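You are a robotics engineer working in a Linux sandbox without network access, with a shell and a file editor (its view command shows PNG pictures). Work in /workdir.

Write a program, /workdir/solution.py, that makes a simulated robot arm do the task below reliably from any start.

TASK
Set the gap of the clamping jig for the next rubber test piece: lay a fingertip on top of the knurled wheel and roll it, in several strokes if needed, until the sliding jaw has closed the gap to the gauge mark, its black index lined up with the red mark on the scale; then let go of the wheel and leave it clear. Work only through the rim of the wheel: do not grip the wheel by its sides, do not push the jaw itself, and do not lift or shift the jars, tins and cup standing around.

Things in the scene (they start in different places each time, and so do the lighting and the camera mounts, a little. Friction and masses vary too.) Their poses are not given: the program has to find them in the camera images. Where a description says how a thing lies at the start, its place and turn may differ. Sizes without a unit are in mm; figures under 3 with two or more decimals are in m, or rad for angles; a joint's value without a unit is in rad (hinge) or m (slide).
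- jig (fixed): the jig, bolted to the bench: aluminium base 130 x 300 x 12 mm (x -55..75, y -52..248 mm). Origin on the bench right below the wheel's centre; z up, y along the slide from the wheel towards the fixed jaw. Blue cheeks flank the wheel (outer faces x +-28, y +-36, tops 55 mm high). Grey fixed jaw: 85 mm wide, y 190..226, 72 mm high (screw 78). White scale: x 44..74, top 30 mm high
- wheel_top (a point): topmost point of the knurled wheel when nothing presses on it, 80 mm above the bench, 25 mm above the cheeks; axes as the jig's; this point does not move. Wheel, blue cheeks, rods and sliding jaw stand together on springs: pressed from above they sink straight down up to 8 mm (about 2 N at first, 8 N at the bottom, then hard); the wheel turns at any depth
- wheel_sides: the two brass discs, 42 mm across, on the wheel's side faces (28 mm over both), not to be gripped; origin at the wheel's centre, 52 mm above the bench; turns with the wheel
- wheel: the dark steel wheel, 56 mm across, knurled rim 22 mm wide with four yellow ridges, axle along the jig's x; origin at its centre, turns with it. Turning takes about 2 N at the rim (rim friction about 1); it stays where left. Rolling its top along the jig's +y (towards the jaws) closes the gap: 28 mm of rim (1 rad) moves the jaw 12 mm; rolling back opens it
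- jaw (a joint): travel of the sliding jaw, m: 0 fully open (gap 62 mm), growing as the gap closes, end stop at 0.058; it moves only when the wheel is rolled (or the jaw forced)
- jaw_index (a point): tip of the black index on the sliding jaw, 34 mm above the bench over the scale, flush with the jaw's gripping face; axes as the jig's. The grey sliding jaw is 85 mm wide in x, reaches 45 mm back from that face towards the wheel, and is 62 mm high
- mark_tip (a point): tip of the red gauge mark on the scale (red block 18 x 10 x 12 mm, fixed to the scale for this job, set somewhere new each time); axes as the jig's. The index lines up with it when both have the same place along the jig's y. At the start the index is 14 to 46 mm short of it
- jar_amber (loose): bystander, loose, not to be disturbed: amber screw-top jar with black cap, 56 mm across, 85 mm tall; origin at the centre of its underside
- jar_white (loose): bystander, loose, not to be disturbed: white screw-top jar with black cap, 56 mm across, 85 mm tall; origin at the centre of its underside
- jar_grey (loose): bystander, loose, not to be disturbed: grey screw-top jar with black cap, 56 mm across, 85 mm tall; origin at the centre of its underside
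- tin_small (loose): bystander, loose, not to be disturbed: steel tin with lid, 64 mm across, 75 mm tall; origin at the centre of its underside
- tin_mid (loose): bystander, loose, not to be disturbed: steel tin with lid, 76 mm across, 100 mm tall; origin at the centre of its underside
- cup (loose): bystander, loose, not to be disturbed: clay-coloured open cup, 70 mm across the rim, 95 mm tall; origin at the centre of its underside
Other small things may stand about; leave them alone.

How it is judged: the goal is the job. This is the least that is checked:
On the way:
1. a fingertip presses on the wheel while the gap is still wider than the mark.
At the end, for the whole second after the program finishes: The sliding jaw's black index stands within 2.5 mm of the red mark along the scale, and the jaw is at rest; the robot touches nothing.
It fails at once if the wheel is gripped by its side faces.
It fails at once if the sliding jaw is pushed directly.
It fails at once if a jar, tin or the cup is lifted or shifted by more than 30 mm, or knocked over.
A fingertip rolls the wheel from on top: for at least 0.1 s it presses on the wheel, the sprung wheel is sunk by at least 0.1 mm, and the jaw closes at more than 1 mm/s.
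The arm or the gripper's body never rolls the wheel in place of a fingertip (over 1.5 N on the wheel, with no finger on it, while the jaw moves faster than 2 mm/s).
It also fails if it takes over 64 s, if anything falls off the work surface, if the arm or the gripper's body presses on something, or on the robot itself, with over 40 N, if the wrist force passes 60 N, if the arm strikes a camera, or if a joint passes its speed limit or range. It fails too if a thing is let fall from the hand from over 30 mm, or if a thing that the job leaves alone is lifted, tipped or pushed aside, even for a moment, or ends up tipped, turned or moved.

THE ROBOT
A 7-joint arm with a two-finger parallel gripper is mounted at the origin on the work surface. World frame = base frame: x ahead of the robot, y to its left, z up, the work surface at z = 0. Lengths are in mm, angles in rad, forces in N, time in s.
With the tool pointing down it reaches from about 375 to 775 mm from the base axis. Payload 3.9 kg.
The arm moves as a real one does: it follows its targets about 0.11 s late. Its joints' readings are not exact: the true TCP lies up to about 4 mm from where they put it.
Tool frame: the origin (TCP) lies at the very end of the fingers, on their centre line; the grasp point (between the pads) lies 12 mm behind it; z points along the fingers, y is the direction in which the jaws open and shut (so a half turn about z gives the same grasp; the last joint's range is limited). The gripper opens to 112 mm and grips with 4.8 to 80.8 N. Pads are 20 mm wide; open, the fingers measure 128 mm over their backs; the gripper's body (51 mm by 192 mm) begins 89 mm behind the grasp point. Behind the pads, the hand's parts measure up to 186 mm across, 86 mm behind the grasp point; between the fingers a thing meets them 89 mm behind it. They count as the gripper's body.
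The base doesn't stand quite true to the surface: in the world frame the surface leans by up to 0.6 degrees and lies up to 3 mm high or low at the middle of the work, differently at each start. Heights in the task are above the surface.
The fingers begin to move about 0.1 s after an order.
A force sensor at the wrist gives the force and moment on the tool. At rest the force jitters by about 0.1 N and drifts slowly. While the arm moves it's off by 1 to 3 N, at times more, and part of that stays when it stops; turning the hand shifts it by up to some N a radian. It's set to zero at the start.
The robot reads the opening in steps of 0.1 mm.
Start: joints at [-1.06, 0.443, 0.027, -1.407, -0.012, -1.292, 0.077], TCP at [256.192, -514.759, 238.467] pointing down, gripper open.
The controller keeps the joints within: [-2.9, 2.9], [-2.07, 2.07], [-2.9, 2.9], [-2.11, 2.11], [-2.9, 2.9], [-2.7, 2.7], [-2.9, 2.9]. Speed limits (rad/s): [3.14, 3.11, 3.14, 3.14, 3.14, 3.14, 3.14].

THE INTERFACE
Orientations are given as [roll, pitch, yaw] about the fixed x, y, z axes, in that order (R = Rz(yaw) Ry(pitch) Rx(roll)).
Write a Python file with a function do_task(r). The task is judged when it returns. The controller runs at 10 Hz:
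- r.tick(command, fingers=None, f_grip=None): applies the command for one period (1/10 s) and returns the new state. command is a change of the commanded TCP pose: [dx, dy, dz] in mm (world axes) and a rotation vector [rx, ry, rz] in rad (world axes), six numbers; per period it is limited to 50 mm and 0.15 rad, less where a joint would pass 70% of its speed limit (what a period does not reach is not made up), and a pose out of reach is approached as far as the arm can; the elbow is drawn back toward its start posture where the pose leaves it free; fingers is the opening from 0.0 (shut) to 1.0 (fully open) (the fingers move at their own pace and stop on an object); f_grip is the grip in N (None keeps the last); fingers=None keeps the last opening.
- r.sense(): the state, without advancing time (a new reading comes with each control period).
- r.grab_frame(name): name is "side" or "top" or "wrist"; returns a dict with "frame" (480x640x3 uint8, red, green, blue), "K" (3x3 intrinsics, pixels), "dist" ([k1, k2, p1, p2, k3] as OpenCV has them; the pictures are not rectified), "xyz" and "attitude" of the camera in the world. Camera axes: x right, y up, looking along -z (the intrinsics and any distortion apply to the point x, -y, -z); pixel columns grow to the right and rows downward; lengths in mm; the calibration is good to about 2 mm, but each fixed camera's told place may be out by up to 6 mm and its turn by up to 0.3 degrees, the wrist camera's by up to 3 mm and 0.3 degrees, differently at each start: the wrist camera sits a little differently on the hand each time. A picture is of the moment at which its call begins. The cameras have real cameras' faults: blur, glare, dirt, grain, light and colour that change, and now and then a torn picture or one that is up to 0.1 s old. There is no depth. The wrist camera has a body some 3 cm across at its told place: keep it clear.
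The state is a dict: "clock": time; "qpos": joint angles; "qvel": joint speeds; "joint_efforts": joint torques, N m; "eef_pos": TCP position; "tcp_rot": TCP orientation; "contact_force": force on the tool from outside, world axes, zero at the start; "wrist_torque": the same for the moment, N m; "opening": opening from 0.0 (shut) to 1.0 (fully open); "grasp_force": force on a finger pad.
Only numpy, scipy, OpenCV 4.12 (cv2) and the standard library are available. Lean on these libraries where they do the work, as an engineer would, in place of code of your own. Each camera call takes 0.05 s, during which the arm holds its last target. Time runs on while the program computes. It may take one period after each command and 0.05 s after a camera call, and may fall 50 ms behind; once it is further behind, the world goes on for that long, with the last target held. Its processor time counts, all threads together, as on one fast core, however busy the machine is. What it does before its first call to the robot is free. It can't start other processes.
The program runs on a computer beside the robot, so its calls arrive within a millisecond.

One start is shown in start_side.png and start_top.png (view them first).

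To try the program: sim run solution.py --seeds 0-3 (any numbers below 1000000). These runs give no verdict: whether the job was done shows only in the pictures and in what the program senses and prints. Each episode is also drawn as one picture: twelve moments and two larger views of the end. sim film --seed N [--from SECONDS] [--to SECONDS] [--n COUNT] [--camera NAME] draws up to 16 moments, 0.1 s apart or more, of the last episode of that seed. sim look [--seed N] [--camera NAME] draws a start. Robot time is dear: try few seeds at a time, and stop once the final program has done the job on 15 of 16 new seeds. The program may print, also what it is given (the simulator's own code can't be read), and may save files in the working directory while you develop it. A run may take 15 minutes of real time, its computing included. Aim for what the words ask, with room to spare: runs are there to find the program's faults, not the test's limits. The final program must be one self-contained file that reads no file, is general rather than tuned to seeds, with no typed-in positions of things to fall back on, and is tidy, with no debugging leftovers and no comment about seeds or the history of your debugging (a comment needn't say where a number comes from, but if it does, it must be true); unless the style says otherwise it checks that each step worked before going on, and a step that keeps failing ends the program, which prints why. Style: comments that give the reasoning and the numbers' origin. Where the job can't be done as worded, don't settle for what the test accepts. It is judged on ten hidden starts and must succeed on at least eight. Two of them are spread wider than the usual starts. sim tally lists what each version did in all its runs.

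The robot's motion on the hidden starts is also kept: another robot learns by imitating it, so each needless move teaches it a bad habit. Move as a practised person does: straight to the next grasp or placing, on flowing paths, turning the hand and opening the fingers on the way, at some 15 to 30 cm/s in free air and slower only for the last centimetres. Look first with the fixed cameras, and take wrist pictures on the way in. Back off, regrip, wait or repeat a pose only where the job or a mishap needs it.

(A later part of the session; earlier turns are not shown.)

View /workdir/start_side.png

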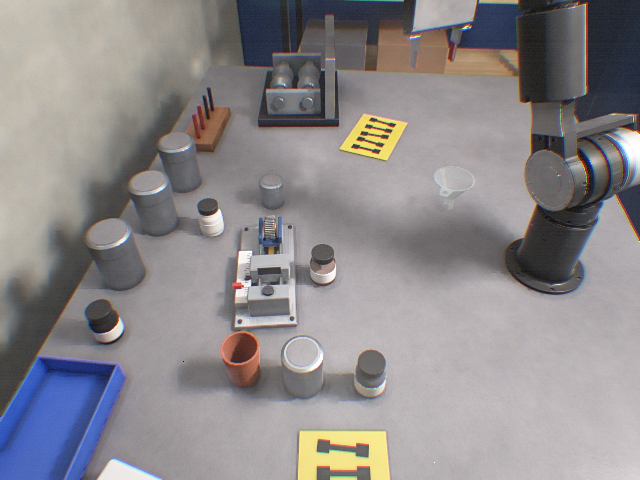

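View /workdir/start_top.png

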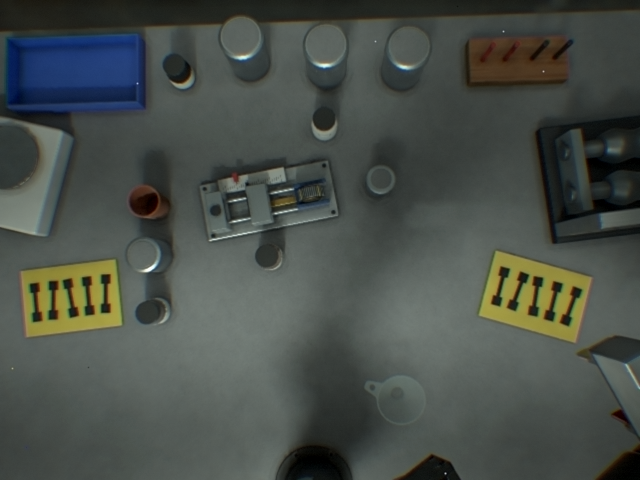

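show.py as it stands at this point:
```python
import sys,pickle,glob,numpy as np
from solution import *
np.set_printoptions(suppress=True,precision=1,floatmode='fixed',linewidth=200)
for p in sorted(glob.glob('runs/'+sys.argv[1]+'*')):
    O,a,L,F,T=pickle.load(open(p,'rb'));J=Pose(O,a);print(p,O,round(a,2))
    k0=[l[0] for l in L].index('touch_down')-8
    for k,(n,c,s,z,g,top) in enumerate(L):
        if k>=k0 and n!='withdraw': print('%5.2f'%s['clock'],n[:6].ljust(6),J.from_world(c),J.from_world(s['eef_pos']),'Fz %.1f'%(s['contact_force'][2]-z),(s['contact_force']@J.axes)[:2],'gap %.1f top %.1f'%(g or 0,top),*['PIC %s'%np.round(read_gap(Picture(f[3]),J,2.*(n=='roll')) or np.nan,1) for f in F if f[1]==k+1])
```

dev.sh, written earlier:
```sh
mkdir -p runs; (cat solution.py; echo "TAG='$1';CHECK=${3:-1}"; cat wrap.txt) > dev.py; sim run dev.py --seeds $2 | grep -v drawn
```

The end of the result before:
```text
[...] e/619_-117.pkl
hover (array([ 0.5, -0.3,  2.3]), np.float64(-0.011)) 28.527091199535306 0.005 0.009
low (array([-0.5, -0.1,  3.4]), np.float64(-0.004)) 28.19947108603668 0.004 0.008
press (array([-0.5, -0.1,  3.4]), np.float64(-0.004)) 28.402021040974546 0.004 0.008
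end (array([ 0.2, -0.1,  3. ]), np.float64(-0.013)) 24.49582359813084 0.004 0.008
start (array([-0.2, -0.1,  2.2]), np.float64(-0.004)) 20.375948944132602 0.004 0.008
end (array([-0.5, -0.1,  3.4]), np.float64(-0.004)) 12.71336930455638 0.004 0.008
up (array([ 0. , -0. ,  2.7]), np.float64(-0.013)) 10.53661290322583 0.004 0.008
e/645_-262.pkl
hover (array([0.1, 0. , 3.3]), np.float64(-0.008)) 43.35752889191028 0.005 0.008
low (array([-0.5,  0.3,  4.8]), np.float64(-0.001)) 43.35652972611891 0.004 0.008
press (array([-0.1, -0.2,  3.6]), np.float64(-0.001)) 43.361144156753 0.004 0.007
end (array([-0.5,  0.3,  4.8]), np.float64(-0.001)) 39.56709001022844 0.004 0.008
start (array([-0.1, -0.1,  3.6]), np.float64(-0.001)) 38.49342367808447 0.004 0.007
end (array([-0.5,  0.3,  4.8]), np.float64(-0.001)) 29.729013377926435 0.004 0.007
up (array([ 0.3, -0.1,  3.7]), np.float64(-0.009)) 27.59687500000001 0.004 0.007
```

```bash
cd /workdir; bash dev.sh a 1,11,7; python3 show.py a
```

```text
seed 1: ran (12.76 s, 0.06 s of it while the program computed)
  peaks (forces smoothed over 0.04 s; joint_speed as a share of its limit): {'wrist_N': 24.54, 'joint_speed': 0.28}
  printed:
    Done: the index reads -0.1 mm from the mark.
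    T 10.3
seed 11: ran (13.75 s)
  peaks (forces smoothed over 0.04 s; joint_speed as a share of its limit): {'wrist_N': 19.07, 'joint_speed': 0.23}
  printed:
    Done: the index reads -0.3 mm from the mark.
    T 11.2
seed 7: ran (13.92 s, 0.07 s of it while the program computed)
  peaks (forces smoothed over 0.04 s; joint_speed as a share of its limit): {'wrist_N': 23.87, 'joint_speed': 0.29}
  printed:
    Done: the index reads +0.8 mm from the mark.
    T 11.3
3 run
runs/a_437_-28.pkl [437.5 -28.6   1.5] -0.25
 2.02 approa [ -0.4 -65.0 154.3] [ -2.0 -91.8 172.7] Fz 0.5 [-3.0 -0.9] gap 0.0 top 80.0
 2.12 approa [  2.1 -44.2 135.8] [  1.2 -68.4 158.0] Fz -0.1 [-3.9 -2.3] gap 0.0 top 80.0
 2.22 approa [  3.5 -32.5 119.7] [  3.6 -48.2 140.5] Fz -0.9 [-5.6 -2.4] gap 0.0 top 80.0 PIC 44.1
 2.37 approa [  2.3 -24.3 107.8] [  4.2 -30.4 121.1] Fz 0.0 [-4.9 -1.3] gap 43.9 top 80.0
 2.47 approa [  1.5 -20.3  98.8] [  3.7 -25.0 111.1] Fz 0.2 [-4.6 -1.4] gap 43.9 top 80.0 PIC 43.9
 2.62 approa [  0.9 -18.5  92.4] [  2.1 -20.3 100.0] Fz 0.3 [-4.8 -2.1] gap 43.7 top 80.0
 2.72 approa [  0.6 -17.7  87.7] [  1.9 -19.0  94.4] Fz 0.1 [-4.3 -2.1] gap 43.7 top 80.0 PIC 43.7
 2.87 approa [  0.3 -17.4  84.5] [  1.1 -18.8  88.3] Fz -0.0 [-4.7 -1.7] gap 43.7 top 80.0
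 2.97 touch_ [  0.1 -17.1  82.8] [  1.2 -18.6  85.7] Fz -0.1 [-4.8 -2.3] gap 43.7 top 80.0
 3.07 touch_ [  0.1 -17.0  81.5] [  0.2 -18.3  83.4] Fz -0.1 [-4.6 -2.2] gap 43.7 top 80.0
 3.17 touch_ [  0.0 -17.0  80.4] [ -0.9 -18.1  81.7] Fz -0.1 [-4.5 -2.0] gap 43.7 top 80.0
 3.27 touch_ [  0.0 -17.0  79.3] [ -2.0 -18.1  80.1] Fz 0.2 [-4.6 -2.2] gap 43.7 top 80.0
 3.37 touch_ [  0.0 -17.0  78.2] [ -2.2 -18.0  79.0] Fz 0.3 [-4.9 -2.1] gap 43.7 top 80.0
 3.47 touch_ [  0.0 -17.0  77.1] [ -1.1 -17.7  78.3] Fz 0.1 [-4.8 -2.2] gap 43.7 top 80.0
 3.57 touch_ [  0.0 -17.0  76.0] [ -0.6 -17.5  77.4] Fz 2.1 [-5.9 -1.7] gap 43.7 top 80.0
 3.67 roll   [ -0.0 -13.0  74.9] [ -0.6 -17.3  76.6] Fz 2.8 [-6.2 -5.3] gap 43.7 top 78.9
 3.77 roll   [ 0.0 -9.0 74.7] [ -0.6 -14.6  75.7] Fz 10.6 [-7.9 -6.9] gap 43.6 top 78.9
 3.87 roll   [ 0.0 -5.0 76.3] [ -0.4 -10.9  76.0] Fz 17.9 [-14.3  -7.3] gap 42.4 top 78.9
 3.97 roll   [-0.0 -1.0 77.0] [-0.0 -5.8 76.7] Fz 3.2 [-6.0 -4.2] gap 40.8 top 78.9
 4.07 roll   [ 0.0  3.0 76.6] [ 1.2 -1.0 77.3] Fz 2.1 [-6.5 -3.5] gap 38.6 top 78.9
 4.17 roll   [ 0.0  7.0 76.2] [ 1.3  3.0 77.2] Fz 3.2 [-6.6 -4.7] gap 36.6 top 78.9
 4.27 roll   [-0.0 11.0 75.7] [ 1.2  7.0 76.9] Fz 3.0 [-5.5 -4.1] gap 34.8 top 78.9
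 4.37 roll   [ 0.0 15.0 74.7] [ 1.2 11.1 76.4] Fz 5.5 [-4.8 -3.8] gap 33.1 top 78.9
 4.47 lift   [-0.0 11.1 77.7] [ 1.2 14.2 76.2] Fz 2.2 [-4.3 -2.2] gap 31.4 top 78.9
 4.57 lift   [-0.0 11.1 83.9] [ 0.9 13.1 77.3] Fz 2.4 [-2.8  0.4] gap 31.4 top 78.9 PIC 31.2
 4.72 swing_ [-0.0  2.1 86.0] [-1.4  9.6 81.6] Fz 0.3 [-4.7 -1.4] gap 31.2 top 78.9
 4.82 swing_ [ 0.0 -7.5 86.0] [-1.1  4.4 84.3] Fz 0.5 [-5.7 -1.3] gap 31.2 top 78.9
 4.92 swing_ [ -0.0 -14.2  85.2] [ 0.1 -5.2 86.0] Fz 0.3 [-5.2 -3.0] gap 31.2 top 78.9
 5.02 swing_ [  0.0 -18.2  83.2] [  0.5 -13.2  86.4] Fz 0.5 [-4.8 -2.1] gap 31.2 top 78.9
 5.12 touch_ [  0.0 -18.2  80.2] [  2.1 -17.4  86.4] Fz -0.2 [-4.9 -2.0] gap 31.2 top 78.9
 5.22 touch_ [  0.0 -18.2  78.7] [  2.7 -19.5  84.9] Fz -0.2 [-4.9 -2.3] gap 31.2 top 78.9
 5.32 touch_ [  0.0 -18.2  77.6] [  2.0 -20.7  82.2] Fz -0.7 [-5.2 -2.6] gap 31.2 top 78.9
 5.42 touch_ [  0.0 -18.2  76.5] [  1.3 -20.3  79.8] Fz -0.5 [-4.8 -2.0] gap 31.2 top 78.9
 5.52 touch_ [  0.0 -18.2  75.4] [  0.8 -19.6  78.0] Fz -0.2 [-5.1 -1.7] gap 31.2 top 78.9
 5.62 touch_ [  0.0 -18.2  74.3] [  0.6 -19.2  76.5] Fz 1.4 [-4.9 -2.9] gap 31.2 top 78.9
 5.72 roll   [ -0.0 -14.2  74.0] [  0.5 -18.8  75.4] Fz 2.5 [-3.2 -5.9] gap 31.2 top 78.6
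 5.82 roll   [  0.0 -10.2  74.0] [  0.4 -16.6  74.9] Fz 18.4 [ -0.6 -11.2] gap 31.0 top 78.6
 5.92 roll   [ 0.0 -6.2 76.1] [  0.6 -13.7  75.4] Fz 22.1 [ -5.5 -10.5] gap 30.1 top 78.6
 6.02 roll   [-0.0 -2.2 77.3] [ 0.5 -8.6 76.2] Fz 14.1 [-3.8 -5.8] gap 28.8 top 78.6
 6.12 roll   [ 0.0  1.8 77.8] [ 0.3 -3.2 76.7] Fz 2.5 [-2.2 -4.4] gap 26.6 top 78.6
 6.22 roll   [ 0.0  5.8 77.4] [-0.3  1.0 77.4] Fz 2.3 [-3.4 -3.9] gap 24.3 top 78.6
 6.32 roll   [-0.0  9.8 77.0] [-0.4  5.2 77.4] Fz 2.8 [-3.5 -4.2] gap 22.5 top 78.6
 6.42 roll   [ 0.0 13.8 76.2] [-0.4  9.3 77.0] Fz 3.0 [-3.9 -4.2] gap 20.7 top 78.6
 6.52 lift   [-0.0  9.3 79.2] [-0.5 12.4 76.9] Fz 2.3 [-3.9 -2.7] gap 19.0 top 78.6
 6.62 lift   [-0.0  9.3 83.6] [-0.6 11.3 77.8] Fz 2.5 [-2.7 -0.0] gap 19.0 top 78.6 PIC 18.0
 6.77 swing_ [-0.0  0.6 86.0] [-2.2  8.2 81.2] Fz -0.7 [-4.8 -1.5] gap 18.0 top 78.6
 6.87 swing_ [ 0.0 -6.1 85.9] [-1.5  3.0 84.2] Fz -0.2 [-5.1 -1.9] gap 18.0 top 78.6
 6.97 swing_ [  0.0 -10.5  84.6] [-0.0 -4.4 85.9] Fz 0.4 [-5.3 -2.6] gap 18.0 top 78.6
 7.07 touch_ [  0.0 -10.5  81.6] [ 0.5 -9.5 86.1] Fz -1.0 [-5.9 -2.8] gap 18.0 top 78.6
 7.17 touch_ [  0.0 -10.5  80.1] [  2.4 -10.2  85.8] Fz -0.9 [-4.8 -2.1] gap 18.0 top 78.6
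 7.27 touch_ [  0.0 -10.5  79.0] [  2.3 -11.1  84.3] Fz -0.4 [-4.8 -1.8] gap 18.0 top 78.6
 7.37 touch_ [  0.0 -10.5  77.9] [  1.7 -12.3  82.0] Fz -0.9 [-4.9 -1.6] gap 18.0 top 78.6
 7.47 touch_ [  0.0 -10.5  76.8] [  1.3 -12.8  79.9] Fz -0.9 [-4.7 -2.1] gap 18.0 top 78.6
 7.57 touch_ [  0.0 -10.5  75.7] [  0.9 -12.4  78.1] Fz 1.9 [-4.4 -3.4] gap 18.0 top 78.6
 7.67 roll   [-0.0 -6.5 75.6] [  0.9 -11.8  77.0] Fz 2.1 [-3.8 -4.3] gap 18.0 top 78.4
 7.77 roll   [-0.0 -2.5 75.4] [ 0.7 -8.2 76.4] Fz 8.1 [-0.8 -4.7] gap 17.7 top 78.4
 7.87 roll   [ 0.0  1.5 75.6] [ 0.6 -4.1 76.2] Fz 12.0 [ 0.8 -4.6] gap 16.2 top 78.4
 7.97 roll   [-0.0  5.5 76.0] [ 0.7 -0.1 76.3] Fz 10.0 [-0.7 -5.0] gap 14.4 top 78.4
 8.07 roll   [ 0.0  9.5 76.2] [ 0.7  4.2 76.3] Fz 8.8 [-2.2 -4.7] gap 12.7 top 78.4
 8.17 lift   [-0.0  4.2 79.2] [ 0.6  7.2 76.6] Fz 3.2 [-1.5 -3.1] gap 10.9 top 78.4
 8.27 lift   [-0.0  4.2 83.4] [-1.1  6.3 77.1] Fz 1.8 [-2.3 -0.8] gap 10.9 top 78.4 PIC 8.9
 8.42 swing_ [-0.0 -2.2 85.7] [-3.1  4.0 80.4] Fz -1.3 [-5.3 -1.0] gap 8.9 top 78.4
 8.52 swing_ [ 0.0 -7.2 85.6] [-2.2 -0.6 83.3] Fz -0.5 [-5.2 -1.7] gap 8.9 top 78.4
 8.62 swing_ [ -0.0 -10.3  84.3] [-0.9 -6.4 84.9] Fz -0.3 [-5.0 -2.1] gap 8.9 top 78.4
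 8.72 touch_ [ -0.0 -10.3  81.3] [ -0.6 -10.0  85.1] Fz -1.0 [-4.8 -2.5] gap 8.9 top 78.4
 8.82 touch_ [ -0.0 -10.3  79.8] [  1.7 -10.2  85.1] Fz -0.5 [-4.9 -1.8] gap 8.9 top 78.4
 8.92 touch_ [ -0.0 -10.3  78.7] [  3.1 -10.1  84.5] Fz -0.7 [-4.6 -2.1] gap 8.9 top 78.4
 9.02 touch_ [ -0.0 -10.3  77.6] [  2.2 -10.9  82.1] Fz -0.5 [-5.1 -1.6] gap 8.9 top 78.4
 9.12 touch_ [ -0.0 -10.3  76.5] [  1.4 -11.7  79.8] Fz -1.1 [-4.8 -1.9] gap 8.9 top 78.4
 9.22 touch_ [ -0.0 -10.3  75.4] [  1.2 -12.1  78.0] Fz 1.1 [-5.1 -0.7] gap 8.9 top 78.4
 9.32 touch_ [ -0.0 -10.3  74.3] [  1.1 -12.1  76.7] Fz 2.8 [-4.9 -1.6] gap 8.9 top 78.4
 9.42 roll   [ 0.0 -6.3 74.9] [  1.1 -11.8  76.0] Fz 13.3 [-4.3 -6.7] gap 8.9 top 77.7
 9.52 roll   [ 0.0 -2.3 75.4] [ 0.9 -9.5 76.1] Fz 15.2 [-1.4 -6.2] gap 8.8 top 77.7
 9.62 roll   [-0.0  1.7 76.1] [ 0.9 -5.4 76.3] Fz 11.3 [-0.4 -4.4] gap 7.8 top 77.7
 9.72 roll   [ 0.0  5.7 76.4] [ 0.8 -1.3 76.5] Fz 4.5 [-0.6 -4.2] gap 6.0 top 77.7 PIC 3.6
 9.87 roll   [ 0.0  7.9 76.4] [ 0.8  3.1 76.4] Fz 6.6 [-1.9 -4.2] gap 2.8 top 77.7 PIC 2.7
10.02 roll   [ 0.0  9.8 76.5] [ 0.9  5.5 76.5] Fz 6.7 [-2.2 -4.1] gap 2.3 top 77.7
10.12 roll   [ 0.0 11.4 76.6] [ 0.8  7.2 76.5] Fz 5.8 [-2.0 -4.3] gap 1.7 top 77.7
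10.22 roll   [ 0.0 12.5 76.6] [ 0.8  9.0 76.5] Fz 5.2 [-2.5 -4.0] gap 1.0 top 77.7
10.32 lift   [-0.0  9.0 79.6] [ 0.7  9.6 76.6] Fz 2.1 [-1.6 -1.7] gap 0.2 top 77.7
10.42 lift   [-0.0  9.0 82.7] [-1.0  9.0 77.3] Fz 2.2 [-2.9 -0.9] gap 0.2 top 77.7
10.52 set_ga [-0.0  9.0 86.7] [-2.5  8.0 79.4] Fz -0.8 [-5.1 -2.2] gap 0.2 top 77.7 PIC -0.8 PIC -0.8
runs/a_542_-88.pkl [542.7 -88.3  -0.8] 0.4
 2.51 approa [-26.8 -29.8 150.9] [-42.5 -43.6 169.8] Fz 0.8 [-0.8 11.9] gap 0.0 top 80.0
 2.61 approa [-13.3 -21.4 135.8] [-27.1 -34.2 157.3] Fz 1.5 [-1.6 11.3] gap 0.0 top 80.0
 2.71 approa [ -3.9 -15.6 120.3] [-12.4 -25.3 142.9] Fz 0.5 [-2.2  9.1] gap 0.0 top 80.0 PIC 36.8
 2.86 approa [ -0.9 -13.9 108.6] [ -1.4 -15.6 123.1] Fz -0.3 [-1.6 11.2] gap 36.6 top 80.0
 2.96 approa [  0.2 -13.4  99.8] [  0.1 -15.2 112.2] Fz -0.0 [-3.2 10.7] gap 36.6 top 80.0 PIC 36.3
 3.11 approa [  0.5 -13.4  93.3] [ -0.0 -14.3 100.2] Fz -0.2 [-2.4 10.4] gap 36.2 top 80.0
 3.21 approa [  0.5 -13.6  88.7] [  0.6 -15.0  94.9] Fz -0.9 [-1.7 10.4] gap 36.2 top 80.0 PIC 36.4
 3.36 approa [  0.3 -13.8  85.5] [ -0.0 -15.0  89.0] Fz -0.1 [-2.8 10.9] gap 36.4 top 80.0
 3.46 touch_ [  0.1 -14.0  83.6] [  0.1 -14.5  86.4] Fz 0.3 [-2.2 10.7] gap 36.4 top 80.0
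 3.56 touch_ [  0.0 -14.1  82.4] [ -0.9 -14.2  83.9] Fz -0.4 [-2.2 10.6] gap 36.4 top 80.0
 3.66 touch_ [  0.0 -14.1  81.3] [ -1.9 -13.6  82.0] Fz -0.4 [-2.2 10.6] gap 36.4 top 80.0
 3.76 touch_ [  0.0 -14.1  80.2] [ -2.3 -13.3  80.6] Fz -0.5 [-2.1 10.8] gap 36.4 top 80.0
 3.86 touch_ [  0.0 -14.1  79.1] [ -1.3 -13.8  80.1] Fz -0.3 [-2.2 10.9] gap 36.4 top 80.0
 3.96 touch_ [  0.0 -14.1  78.0] [ -0.7 -14.1  79.3] Fz -0.3 [-2.3 10.9] gap 36.4 top 80.0
 4.06 touch_ [  0.0 -14.1  76.9] [ -0.6 -14.2  78.5] Fz 2.6 [-2.8 11.6] gap 36.4 top 80.0
 4.16 roll   [ -0.0 -10.1  76.4] [ -0.6 -14.0  77.6] Fz 2.5 [-3.9  9.3] gap 36.4 top 79.5
 4.26 roll   [ 0.0 -6.1 76.1] [  0.2 -12.6  77.4] Fz 3.4 [-5.4  7.6] gap 36.3 top 79.5
 4.36 roll   [-0.0 -2.1 76.3] [ 1.1 -9.0 76.9] Fz 18.3 [-6.7  6.7] gap 35.7 top 79.5
 4.46 roll   [ 0.0  1.9 77.0] [ 1.0 -6.1 76.8] Fz 22.3 [-7.9  6.4] gap 34.1 top 79.5
 4.56 roll   [-0.0  5.9 77.9] [ 1.0 -1.6 77.0] Fz 17.4 [-6.6  7.0] gap 32.9 top 79.5
 4.66 roll   [ 0.0  9.9 78.6] [ 1.0  3.2 77.1] Fz 12.3 [-5.8  7.2] gap 31.0 top 79.5
 4.76 roll   [-0.0 13.9 78.7] [ 0.9  7.7 77.1] Fz 10.1 [-5.5  7.6] gap 28.9 top 79.5
 4.86 lift   [ 0.0  7.7 81.7] [ 0.9 11.0 77.3] Fz 5.7 [-4.4  9.6] gap 27.0 top 79.5
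 4.96 lift   [ 0.0  7.7 84.5] [ 0.8 10.2 78.1] Fz 2.4 [-2.2 12.3] gap 27.0 top 79.5 PIC 26.8
 5.11 swing_ [-0.0 -0.4 86.7] [-0.1  7.4 82.0] Fz -0.0 [-2.6 10.9] gap 26.8 top 79.5
 5.21 swing_ [-0.0 -7.6 86.7] [ 2.1  2.3 86.3] Fz -0.1 [-1.8 11.3] gap 26.8 top 79.5
 5.31 swing_ [ -0.0 -12.6  86.1] [ 3.1 -5.9 90.2] Fz 0.6 [-2.6 10.6] gap 26.8 top 79.5
 5.41 swing_ [ -0.0 -15.6  84.6] [  2.2 -12.1  89.9] Fz -0.2 [-2.7 10.2] gap 26.8 top 79.5
 5.51 touch_ [ -0.0 -15.6  81.6] [  0.7 -15.3  86.9] Fz 0.5 [-1.8 10.6] gap 26.8 top 79.5
 5.61 touch_ [ -0.0 -15.6  80.1] [ -2.2 -16.7  83.3] Fz -0.1 [-2.7 11.3] gap 26.8 top 79.5
 5.71 touch_ [ -0.0 -15.6  79.0] [ -2.9 -18.2  81.1] Fz -0.3 [-2.6 10.4] gap 26.8 top 79.5
 5.81 touch_ [ -0.0 -15.6  77.9] [ -2.3 -17.8  79.6] Fz 0.2 [-2.5 10.5] gap 26.8 top 79.5
 5.91 touch_ [ -0.0 -15.6  76.8] [ -1.5 -17.0  78.5] Fz 0.1 [-2.4 11.1] gap 26.8 top 79.5
 6.01 touch_ [ -0.0 -15.6  75.7] [ -1.1 -16.8  77.7] Fz 3.1 [-4.2 10.2] gap 26.8 top 79.5
 6.11 roll   [  0.0 -11.6  76.3] [ -0.9 -16.6  77.0] Fz 2.8 [-5.2  8.3] gap 26.8 top 80.1
 6.21 roll   [-0.0 -7.6 76.0] [  0.9 -14.5  77.1] Fz 4.2 [-5.1  7.7] gap 26.7 top 80.1
 6.31 roll   [ 0.0 -3.6 77.0] [  1.1 -11.4  76.5] Fz 20.8 [-7.7  4.2] gap 25.8 top 80.1
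 6.41 roll   [-0.0  0.4 77.9] [ 1.0 -7.4 77.0] Fz 17.1 [-6.6  7.2] gap 24.5 top 80.1
 6.51 roll   [ 0.0  4.4 78.6] [ 0.9 -2.2 77.1] Fz 11.9 [-6.0  7.4] gap 22.8 top 80.1
 6.61 roll   [ 0.0  8.4 78.9] [ 0.9  2.4 77.2] Fz 8.7 [-5.7  8.1] gap 20.5 top 80.1
 6.71 roll   [-0.0 12.4 79.0] [ 0.9  6.7 77.2] Fz 8.7 [-6.4  7.7] gap 18.6 top 80.1
 6.81 lift   [ 0.0  6.7 82.0] [ 1.1  9.8 77.5] Fz 3.5 [-3.4  9.4] gap 16.7 top 80.1
 6.91 lift   [ 0.0  6.7 85.1] [ 1.0  9.7 78.1] Fz 1.9 [-1.8 11.8] gap 16.7 top 80.1 PIC 16.2
 7.06 swing_ [ 0.0 -1.7 87.2] [ 0.7  7.4 83.3] Fz -0.1 [-2.3 11.2] gap 16.2 top 80.1
 7.16 swing_ [  0.0 -10.0  87.0] [ 2.4  1.0 87.7] Fz 0.1 [-2.1 12.4] gap 16.2 top 80.1
 7.26 swing_ [  0.0 -15.7  86.2] [ 2.9 -8.9 91.2] Fz 0.7 [-2.5 10.0] gap 16.2 top 80.1
 7.36 swing_ [ -0.0 -18.9  84.1] [  1.7 -15.9  89.9] Fz 0.8 [-3.1 10.5] gap 16.2 top 80.1
 7.46 touch_ [ -0.0 -18.9  81.1] [  0.2 -18.8  86.3] Fz 0.0 [-2.1 10.1] gap 16.2 top 80.1
 7.56 touch_ [ -0.0 -18.9  79.6] [ -1.5 -19.2  82.8] Fz -0.8 [-2.6 10.8] gap 16.2 top 80.1
 7.66 touch_ [ -0.0 -18.9  78.5] [ -1.3 -20.7  80.9] Fz -0.4 [-2.5 10.4] gap 16.2 top 80.1
 7.76 touch_ [ -0.0 -18.9  77.4] [ -1.4 -21.9  79.8] Fz -0.1 [-2.4 10.0] gap 16.2 top 80.1
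 7.86 touch_ [ -0.0 -18.9  76.3] [ -0.9 -21.7  78.7] Fz -0.6 [-2.3 10.7] gap 16.2 top 80.1
 7.96 touch_ [ -0.0 -18.9  75.2] [ -0.0 -21.1  77.7] Fz -0.4 [-1.9 10.6] gap 16.2 top 80.1
 8.06 touch_ [ -0.0 -18.9  74.1] [  0.5 -20.7  76.6] Fz 2.4 [-3.4 10.4] gap 16.2 top 80.1
 8.16 roll   [  0.0 -14.9  74.3] [  0.5 -20.4  75.9] Fz 2.4 [-3.4  7.2] gap 16.2 top 79.6
 8.26 roll   [  0.0 -10.9  74.3] [  0.5 -18.4  74.8] Fz 15.6 [-4.9  1.3] gap 16.1 top 79.6
 8.36 roll   [-0.0 -6.9 76.6] [  0.4 -17.4  74.9] Fz 21.0 [-4.8 -1.7] gap 15.2 top 79.6
 8.46 roll   [ 0.0 -5.4 77.2] [  0.5 -13.6  76.1] Fz 20.2 [-6.8  2.8] gap 14.8 top 79.6
 8.56 roll   [ 0.0 -1.6 78.9] [  0.5 -10.3  76.7] Fz 18.9 [-7.3  5.2] gap 13.2 top 79.6
 8.66 roll   [ 0.0  1.7 79.7] [ 0.4 -5.6 77.1] Fz 12.7 [-7.0  7.9] gap 11.8 top 79.6
 8.76 roll   [-0.0  5.7 80.1] [ 0.3 -0.7 77.2] Fz 9.0 [-4.2  7.7] gap 9.7 top 79.6
 8.86 roll   [ 0.0  9.7 80.3] [ 0.2  4.1 77.3] Fz 6.6 [-2.5  7.8] gap 7.7 top 79.6 PIC 4.7
 9.01 roll   [-0.0 12.4 79.2] [ 0.2  9.4 77.2] Fz 7.3 [-2.7  8.4] gap 3.6 top 79.6
 9.11 roll   [ 0.0 14.4 79.6] [ 0.2 11.0 77.0] Fz 10.3 [-2.8  7.9] gap 2.4 top 79.6 PIC 1.2
 9.26 lift   [-0.0 12.1 82.6] [ 0.2 13.5 77.1] Fz 4.3 [-3.0  9.6] gap 0.7 top 79.6
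 9.36 lift   [-0.0 12.1 84.6] [-0.0 13.6 77.8] Fz 1.9 [-0.0  9.3] gap 0.7 top 79.6
 9.46 set_ga [-0.0 12.1 88.6] [-1.9 14.1 80.7] Fz -1.3 [-2.6 11.1] gap 0.7 top 79.6 PIC 0.3 PIC -0.1
runs/a_570_-72.pkl [570.6 -72.3  -4.4] -0.43
 2.05 approa [-10.5 -60.7 156.9] [-15.2 -87.5 176.3] Fz 0.2 [0.9 3.8] gap 0.0 top 80.0
 2.15 approa [ -6.7 -41.1 138.8] [-10.9 -64.5 161.3] Fz -0.3 [1.9 4.4] gap 0.0 top 80.0
 2.25 approa [ -4.6 -30.3 123.5] [ -7.3 -44.8 144.1] Fz 0.1 [0.6 3.7] gap 0.0 top 80.0 PIC 39.8
 2.40 approa [ -2.5 -22.7 110.1] [ -4.7 -27.9 125.2] Fz 0.9 [1.2 3.5] gap 39.8 top 80.0
 2.50 approa [ -1.3 -18.9 100.3] [ -2.6 -23.6 113.4] Fz 0.8 [1.0 3.6] gap 39.8 top 80.0 PIC 39.9
 2.65 approa [ -0.8 -16.9  94.0] [ -2.0 -19.4 100.0] Fz 0.1 [0.9 4.0] gap 39.8 top 80.0
 2.75 approa [ -0.6 -16.0  89.5] [ -0.2 -18.0  95.3] Fz 0.1 [0.7 4.1] gap 39.8 top 80.0 PIC 39.9
 2.90 approa [ -0.3 -15.8  85.8] [  0.2 -17.3  89.8] Fz 0.6 [0.8 4.0] gap 39.9 top 80.0
 3.00 touch_ [ -0.1 -15.6  83.8] [  0.4 -16.5  87.1] Fz -0.2 [0.7 4.3] gap 39.9 top 80.0
 3.10 touch_ [ -0.1 -15.5  82.4] [  0.3 -16.4  84.7] Fz -0.3 [0.9 3.8] gap 39.9 top 80.0
 3.20 touch_ [ -0.0 -15.5  81.3] [  0.3 -16.2  83.1] Fz -0.5 [0.7 3.7] gap 39.9 top 80.0
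 3.30 touch_ [ -0.0 -15.5  80.2] [  0.4 -16.0  82.0] Fz -0.7 [0.7 3.8] gap 39.9 top 80.0
 3.40 touch_ [ -0.0 -15.5  79.1] [  0.4 -15.9  81.0] Fz -0.6 [0.7 4.0] gap 39.9 top 80.0
 3.50 touch_ [ -0.0 -15.5  78.0] [  0.3 -15.8  79.8] Fz -0.2 [0.8 4.0] gap 39.9 top 80.0
 3.60 touch_ [ -0.0 -15.5  76.9] [  0.3 -15.8  78.9] Fz 2.4 [0.2 3.7] gap 39.9 top 80.0
 3.70 roll   [ -0.0 -11.5  76.5] [  0.4 -15.6  78.0] Fz 2.8 [-0.1  1.5] gap 39.9 top 80.1
 3.80 roll   [ 0.0 -7.5 76.3] [  0.5 -13.6  77.6] Fz 11.5 [-4.0 -2.1] gap 39.8 top 80.1
 3.90 roll   [-0.0 -3.5 77.4] [ 0.5 -9.8 78.1] Fz 15.1 [-7.0 -1.2] gap 38.9 top 80.1
 4.00 roll   [-0.0  0.5 78.0] [ 0.4 -4.2 78.6] Fz 7.7 [-5.0  1.9] gap 37.3 top 80.1
 4.10 roll   [ 0.0  4.5 78.1] [ 0.4  0.4 78.6] Fz 5.2 [-4.3  1.2] gap 34.9 top 80.1
 4.20 roll   [-0.0  8.5 78.1] [ 0.4  4.4 78.7] Fz 4.8 [-4.8  1.5] gap 32.9 top 80.1
 4.30 roll   [-0.0 12.5 77.9] [ 0.3  8.3 78.6] Fz 5.3 [-5.0  1.5] gap 31.2 top 80.1
 4.40 lift   [-0.0  8.3 80.9] [ 0.4 11.5 78.8] Fz 1.4 [-0.4  3.5] gap 29.5 top 80.1
 4.50 lift   [-0.0  8.3 85.1] [ 0.7 10.7 79.6] Fz 1.6 [-0.1  5.6] gap 29.5 top 80.1 PIC 29.4
 4.65 swing_ [ 0.0 -0.1 87.2] [-0.0  7.5 81.9] Fz -1.0 [0.6 4.1] gap 29.4 top 80.1
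 4.75 swing_ [-0.0 -8.2 87.1] [ 1.0  3.7 85.6] Fz -1.0 [0.5 5.3] gap 29.4 top 80.1
 4.85 swing_ [  0.0 -13.8  86.5] [ 1.4 -4.8 87.8] Fz -0.0 [1.0 4.1] gap 29.4 top 80.1
 4.95 swing_ [ -0.0 -17.1  84.7] [ -0.1 -12.7  87.3] Fz -0.8 [1.0 3.4] gap 29.4 top 80.1
 5.05 touch_ [ -0.0 -17.1  81.7] [  0.2 -16.6  86.1] Fz 0.3 [0.6 3.3] gap 29.4 top 80.1
 5.15 touch_ [ -0.0 -17.1  80.2] [  1.5 -18.5  85.6] Fz 0.5 [0.4 4.1] gap 29.4 top 80.1
 5.25 touch_ [ -0.0 -17.1  79.1] [  2.4 -20.2  85.0] Fz 0.6 [1.0 3.5] gap 29.4 top 80.1
 5.35 touch_ [ -0.0 -17.1  78.0] [  2.0 -20.0  82.7] Fz 0.4 [0.6 4.1] gap 29.4 top 80.1
 5.45 touch_ [ -0.0 -17.1  76.9] [  1.2 -19.0  80.2] Fz 0.4 [0.7 4.0] gap 29.4 top 80.1
 5.55 touch_ [ -0.0 -17.1  75.8] [  0.7 -18.3  78.3] Fz 3.9 [1.5 3.3] gap 29.4 top 80.1
 5.65 roll   [  0.0 -13.1  78.1] [  0.3 -18.2  77.2] Fz 3.3 [4.6 1.3] gap 29.4 top 82.1
 5.75 roll   [-0.0 -9.1 77.9] [  0.1 -15.5  77.5] Fz 4.1 [ 2.2 -0.3] gap 29.3 top 82.1
 5.85 roll   [-0.0 -5.1 79.5] [  0.1 -10.4  78.4] Fz 5.3 [2.1 0.6] gap 28.2 top 82.1
 5.95 roll   [ 0.0 -1.1 79.5] [ 0.0 -5.4 79.3] Fz 3.3 [2.7 2.0] gap 26.0 top 82.1
 6.05 roll   [-0.0  2.9 79.2] [ 0.0 -1.1 79.7] Fz 3.0 [2.2 1.7] gap 23.8 top 82.1
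 6.15 roll   [-0.0  6.9 78.8] [ 0.0  2.8 79.5] Fz 3.6 [2.1 2.1] gap 22.0 top 82.1
 6.25 roll   [ 0.0 10.9 78.6] [-0.0  6.7 79.2] Fz 3.1 [1.9 1.8] gap 20.3 top 82.1
 6.35 roll   [-0.0 14.9 77.6] [-0.0 10.7 78.9] Fz 3.5 [1.6 1.3] gap 18.6 top 82.1
 6.45 lift   [ 0.0 10.7 80.6] [-0.1 13.9 78.7] Fz 2.9 [1.7 3.1] gap 16.9 top 82.1
 6.55 lift   [ 0.0 10.7 87.1] [-0.4 13.3 79.2] Fz 2.8 [2.8 6.2] gap 16.9 top 82.1 PIC 16.5
 6.70 swing_ [ 0.0  1.9 89.4] [-2.2 10.3 83.6] Fz -0.6 [0.5 4.6] gap 16.5 top 82.1
 6.80 swing_ [ 0.0 -5.0 89.3] [ 0.0  6.0 88.0] Fz -0.2 [1.0 4.7] gap 16.5 top 82.1
 6.90 swing_ [ 0.0 -9.6 88.1] [ 0.6 -2.4 90.1] Fz 1.1 [1.7 3.5] gap 16.5 top 82.1
 7.00 touch_ [ 0.0 -9.6 85.1] [-0.4 -8.7 89.0] Fz -1.1 [0.6 3.5] gap 16.5 top 82.1
 7.10 touch_ [ 0.0 -9.6 83.6] [ 0.5 -9.8 88.0] Fz -0.7 [0.5 3.8] gap 16.5 top 82.1
 7.20 touch_ [ 0.0 -9.6 82.5] [  1.3 -10.4  87.7] Fz -0.7 [0.6 4.0] gap 16.5 top 82.1
 7.30 touch_ [ 0.0 -9.6 81.4] [  1.9 -11.4  86.8] Fz -0.7 [0.7 3.7] gap 16.5 top 82.1
 7.40 touch_ [ 0.0 -9.6 80.3] [  1.7 -12.4  84.4] Fz -0.9 [0.5 3.9] gap 16.5 top 82.1
 7.50 touch_ [ 0.0 -9.6 79.2] [  1.2 -12.1  82.1] Fz -0.8 [0.5 3.9] gap 16.5 top 82.1
 7.60 touch_ [ 0.0 -9.6 78.1] [  0.8 -11.2  80.4] Fz 1.1 [0.8 3.0] gap 16.5 top 82.1
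 7.70 touch_ [ 0.0 -9.6 77.0] [  0.8 -11.1  79.3] Fz 2.5 [0.8 1.8] gap 16.5 top 82.1
 7.80 roll   [-0.0 -5.6 77.1] [  0.8 -10.7  78.3] Fz 6.2 [2.1 0.7] gap 16.5 top 79.8
 7.90 roll   [-0.0 -1.6 77.2] [ 0.7 -8.5 78.2] Fz 14.7 [ 4.3 -1.0] gap 16.3 top 79.8
 8.00 roll   [ 0.0  2.4 77.8] [ 0.7 -4.3 78.4] Fz 13.2 [1.9 0.7] gap 15.3 top 79.8
 8.10 roll   [-0.0  6.4 78.2] [ 0.7  0.6 78.4] Fz 11.4 [1.4 1.0] gap 13.5 top 79.8
 8.20 lift   [ 0.0  0.6 81.2] [ 0.6  3.7 78.6] Fz 5.3 [3.7 3.0] gap 11.4 top 79.8
 8.30 lift   [ 0.0  0.6 84.8] [ 0.2  3.6 78.7] Fz 3.2 [5.0 5.3] gap 11.4 top 79.8 PIC 10.0
 8.45 swing_ [ 0.0 -6.5 87.1] [-2.6  1.9 80.1] Fz 0.5 [1.5 6.0] gap 10.0 top 79.8
 8.55 swing_ [  0.0 -11.7  85.6] [-1.9 -3.2 83.5] Fz -0.8 [1.1 3.8] gap 10.0 top 79.8
 8.65 touch_ [  0.0 -11.7  82.6] [ 0.0 -9.6 85.4] Fz 0.8 [1.2 3.4] gap 10.0 top 79.8
 8.75 touch_ [  0.0 -11.7  81.1] [ -0.1 -11.7  84.3] Fz -0.1 [0.5 3.7] gap 10.0 top 79.8
 8.85 touch_ [  0.0 -11.7  80.0] [  0.5 -11.6  83.7] Fz 0.2 [0.6 3.8] gap 10.0 top 79.8
 8.95 touch_ [  0.0 -11.7  78.9] [  1.1 -12.0  83.5] Fz 0.2 [0.6 3.7] gap 10.0 top 79.8
 9.05 touch_ [  0.0 -11.7  77.8] [  1.5 -12.5  82.8] Fz 0.5 [0.5 3.7] gap 10.0 top 79.8
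 9.15 touch_ [  0.0 -11.7  76.7] [  1.4 -13.2  80.8] Fz 0.2 [1.0 3.5] gap 10.0 top 79.8
 9.25 touch_ [  0.0 -11.7  75.6] [  1.4 -13.4  78.8] Fz 3.5 [-0.1  4.8] gap 10.0 top 79.8
 9.35 roll   [-0.0 -7.7 78.1] [  1.3 -13.4  77.7] Fz 8.4 [1.9 1.9] gap 10.0 top 80.9
 9.45 roll   [ 0.0 -3.7 78.3] [  1.1 -12.1  78.0] Fz 8.4 [ 5.2 -0.1] gap 10.0 top 80.9
 9.55 roll   [ 0.0 -0.1 78.9] [ 1.2 -8.0 78.6] Fz 6.3 [2.7 1.3] gap 9.4 top 80.9
 9.65 roll   [-0.0  3.9 79.0] [ 1.1 -4.0 78.7] Fz 3.3 [4.0 2.1] gap 7.7 top 80.9 PIC 5.3
 9.80 roll   [ 0.0  7.2 78.6] [ 0.7  1.4 79.0] Fz 3.5 [3.1 1.5] gap 4.7 top 80.9
 9.90 roll   [-0.0  9.8 78.3] [ 0.6  4.8 78.9] Fz 3.5 [2.9 1.5] gap 3.3 top 80.9 PIC 2.5
10.05 roll   [-0.0 11.4 77.8] [ 0.6  8.7 78.8] Fz 3.7 [3.3 1.6] gap 1.8 top 80.9
10.15 lift   [-0.0  8.7 80.8] [ 0.4 10.2 78.8] Fz 3.7 [3.6 3.1] gap 0.9 top 80.9
10.25 lift   [-0.0  8.7 85.9] [-0.9 10.3 79.2] Fz 2.9 [3.8 4.2] gap 0.9 top 80.9
10.35 set_ga [-0.0  8.7 89.9] [-2.7  9.8 81.5] Fz -0.7 [0.8 3.8] gap 0.9 top 80.9 PIC 0.4 PIC 0.2
```

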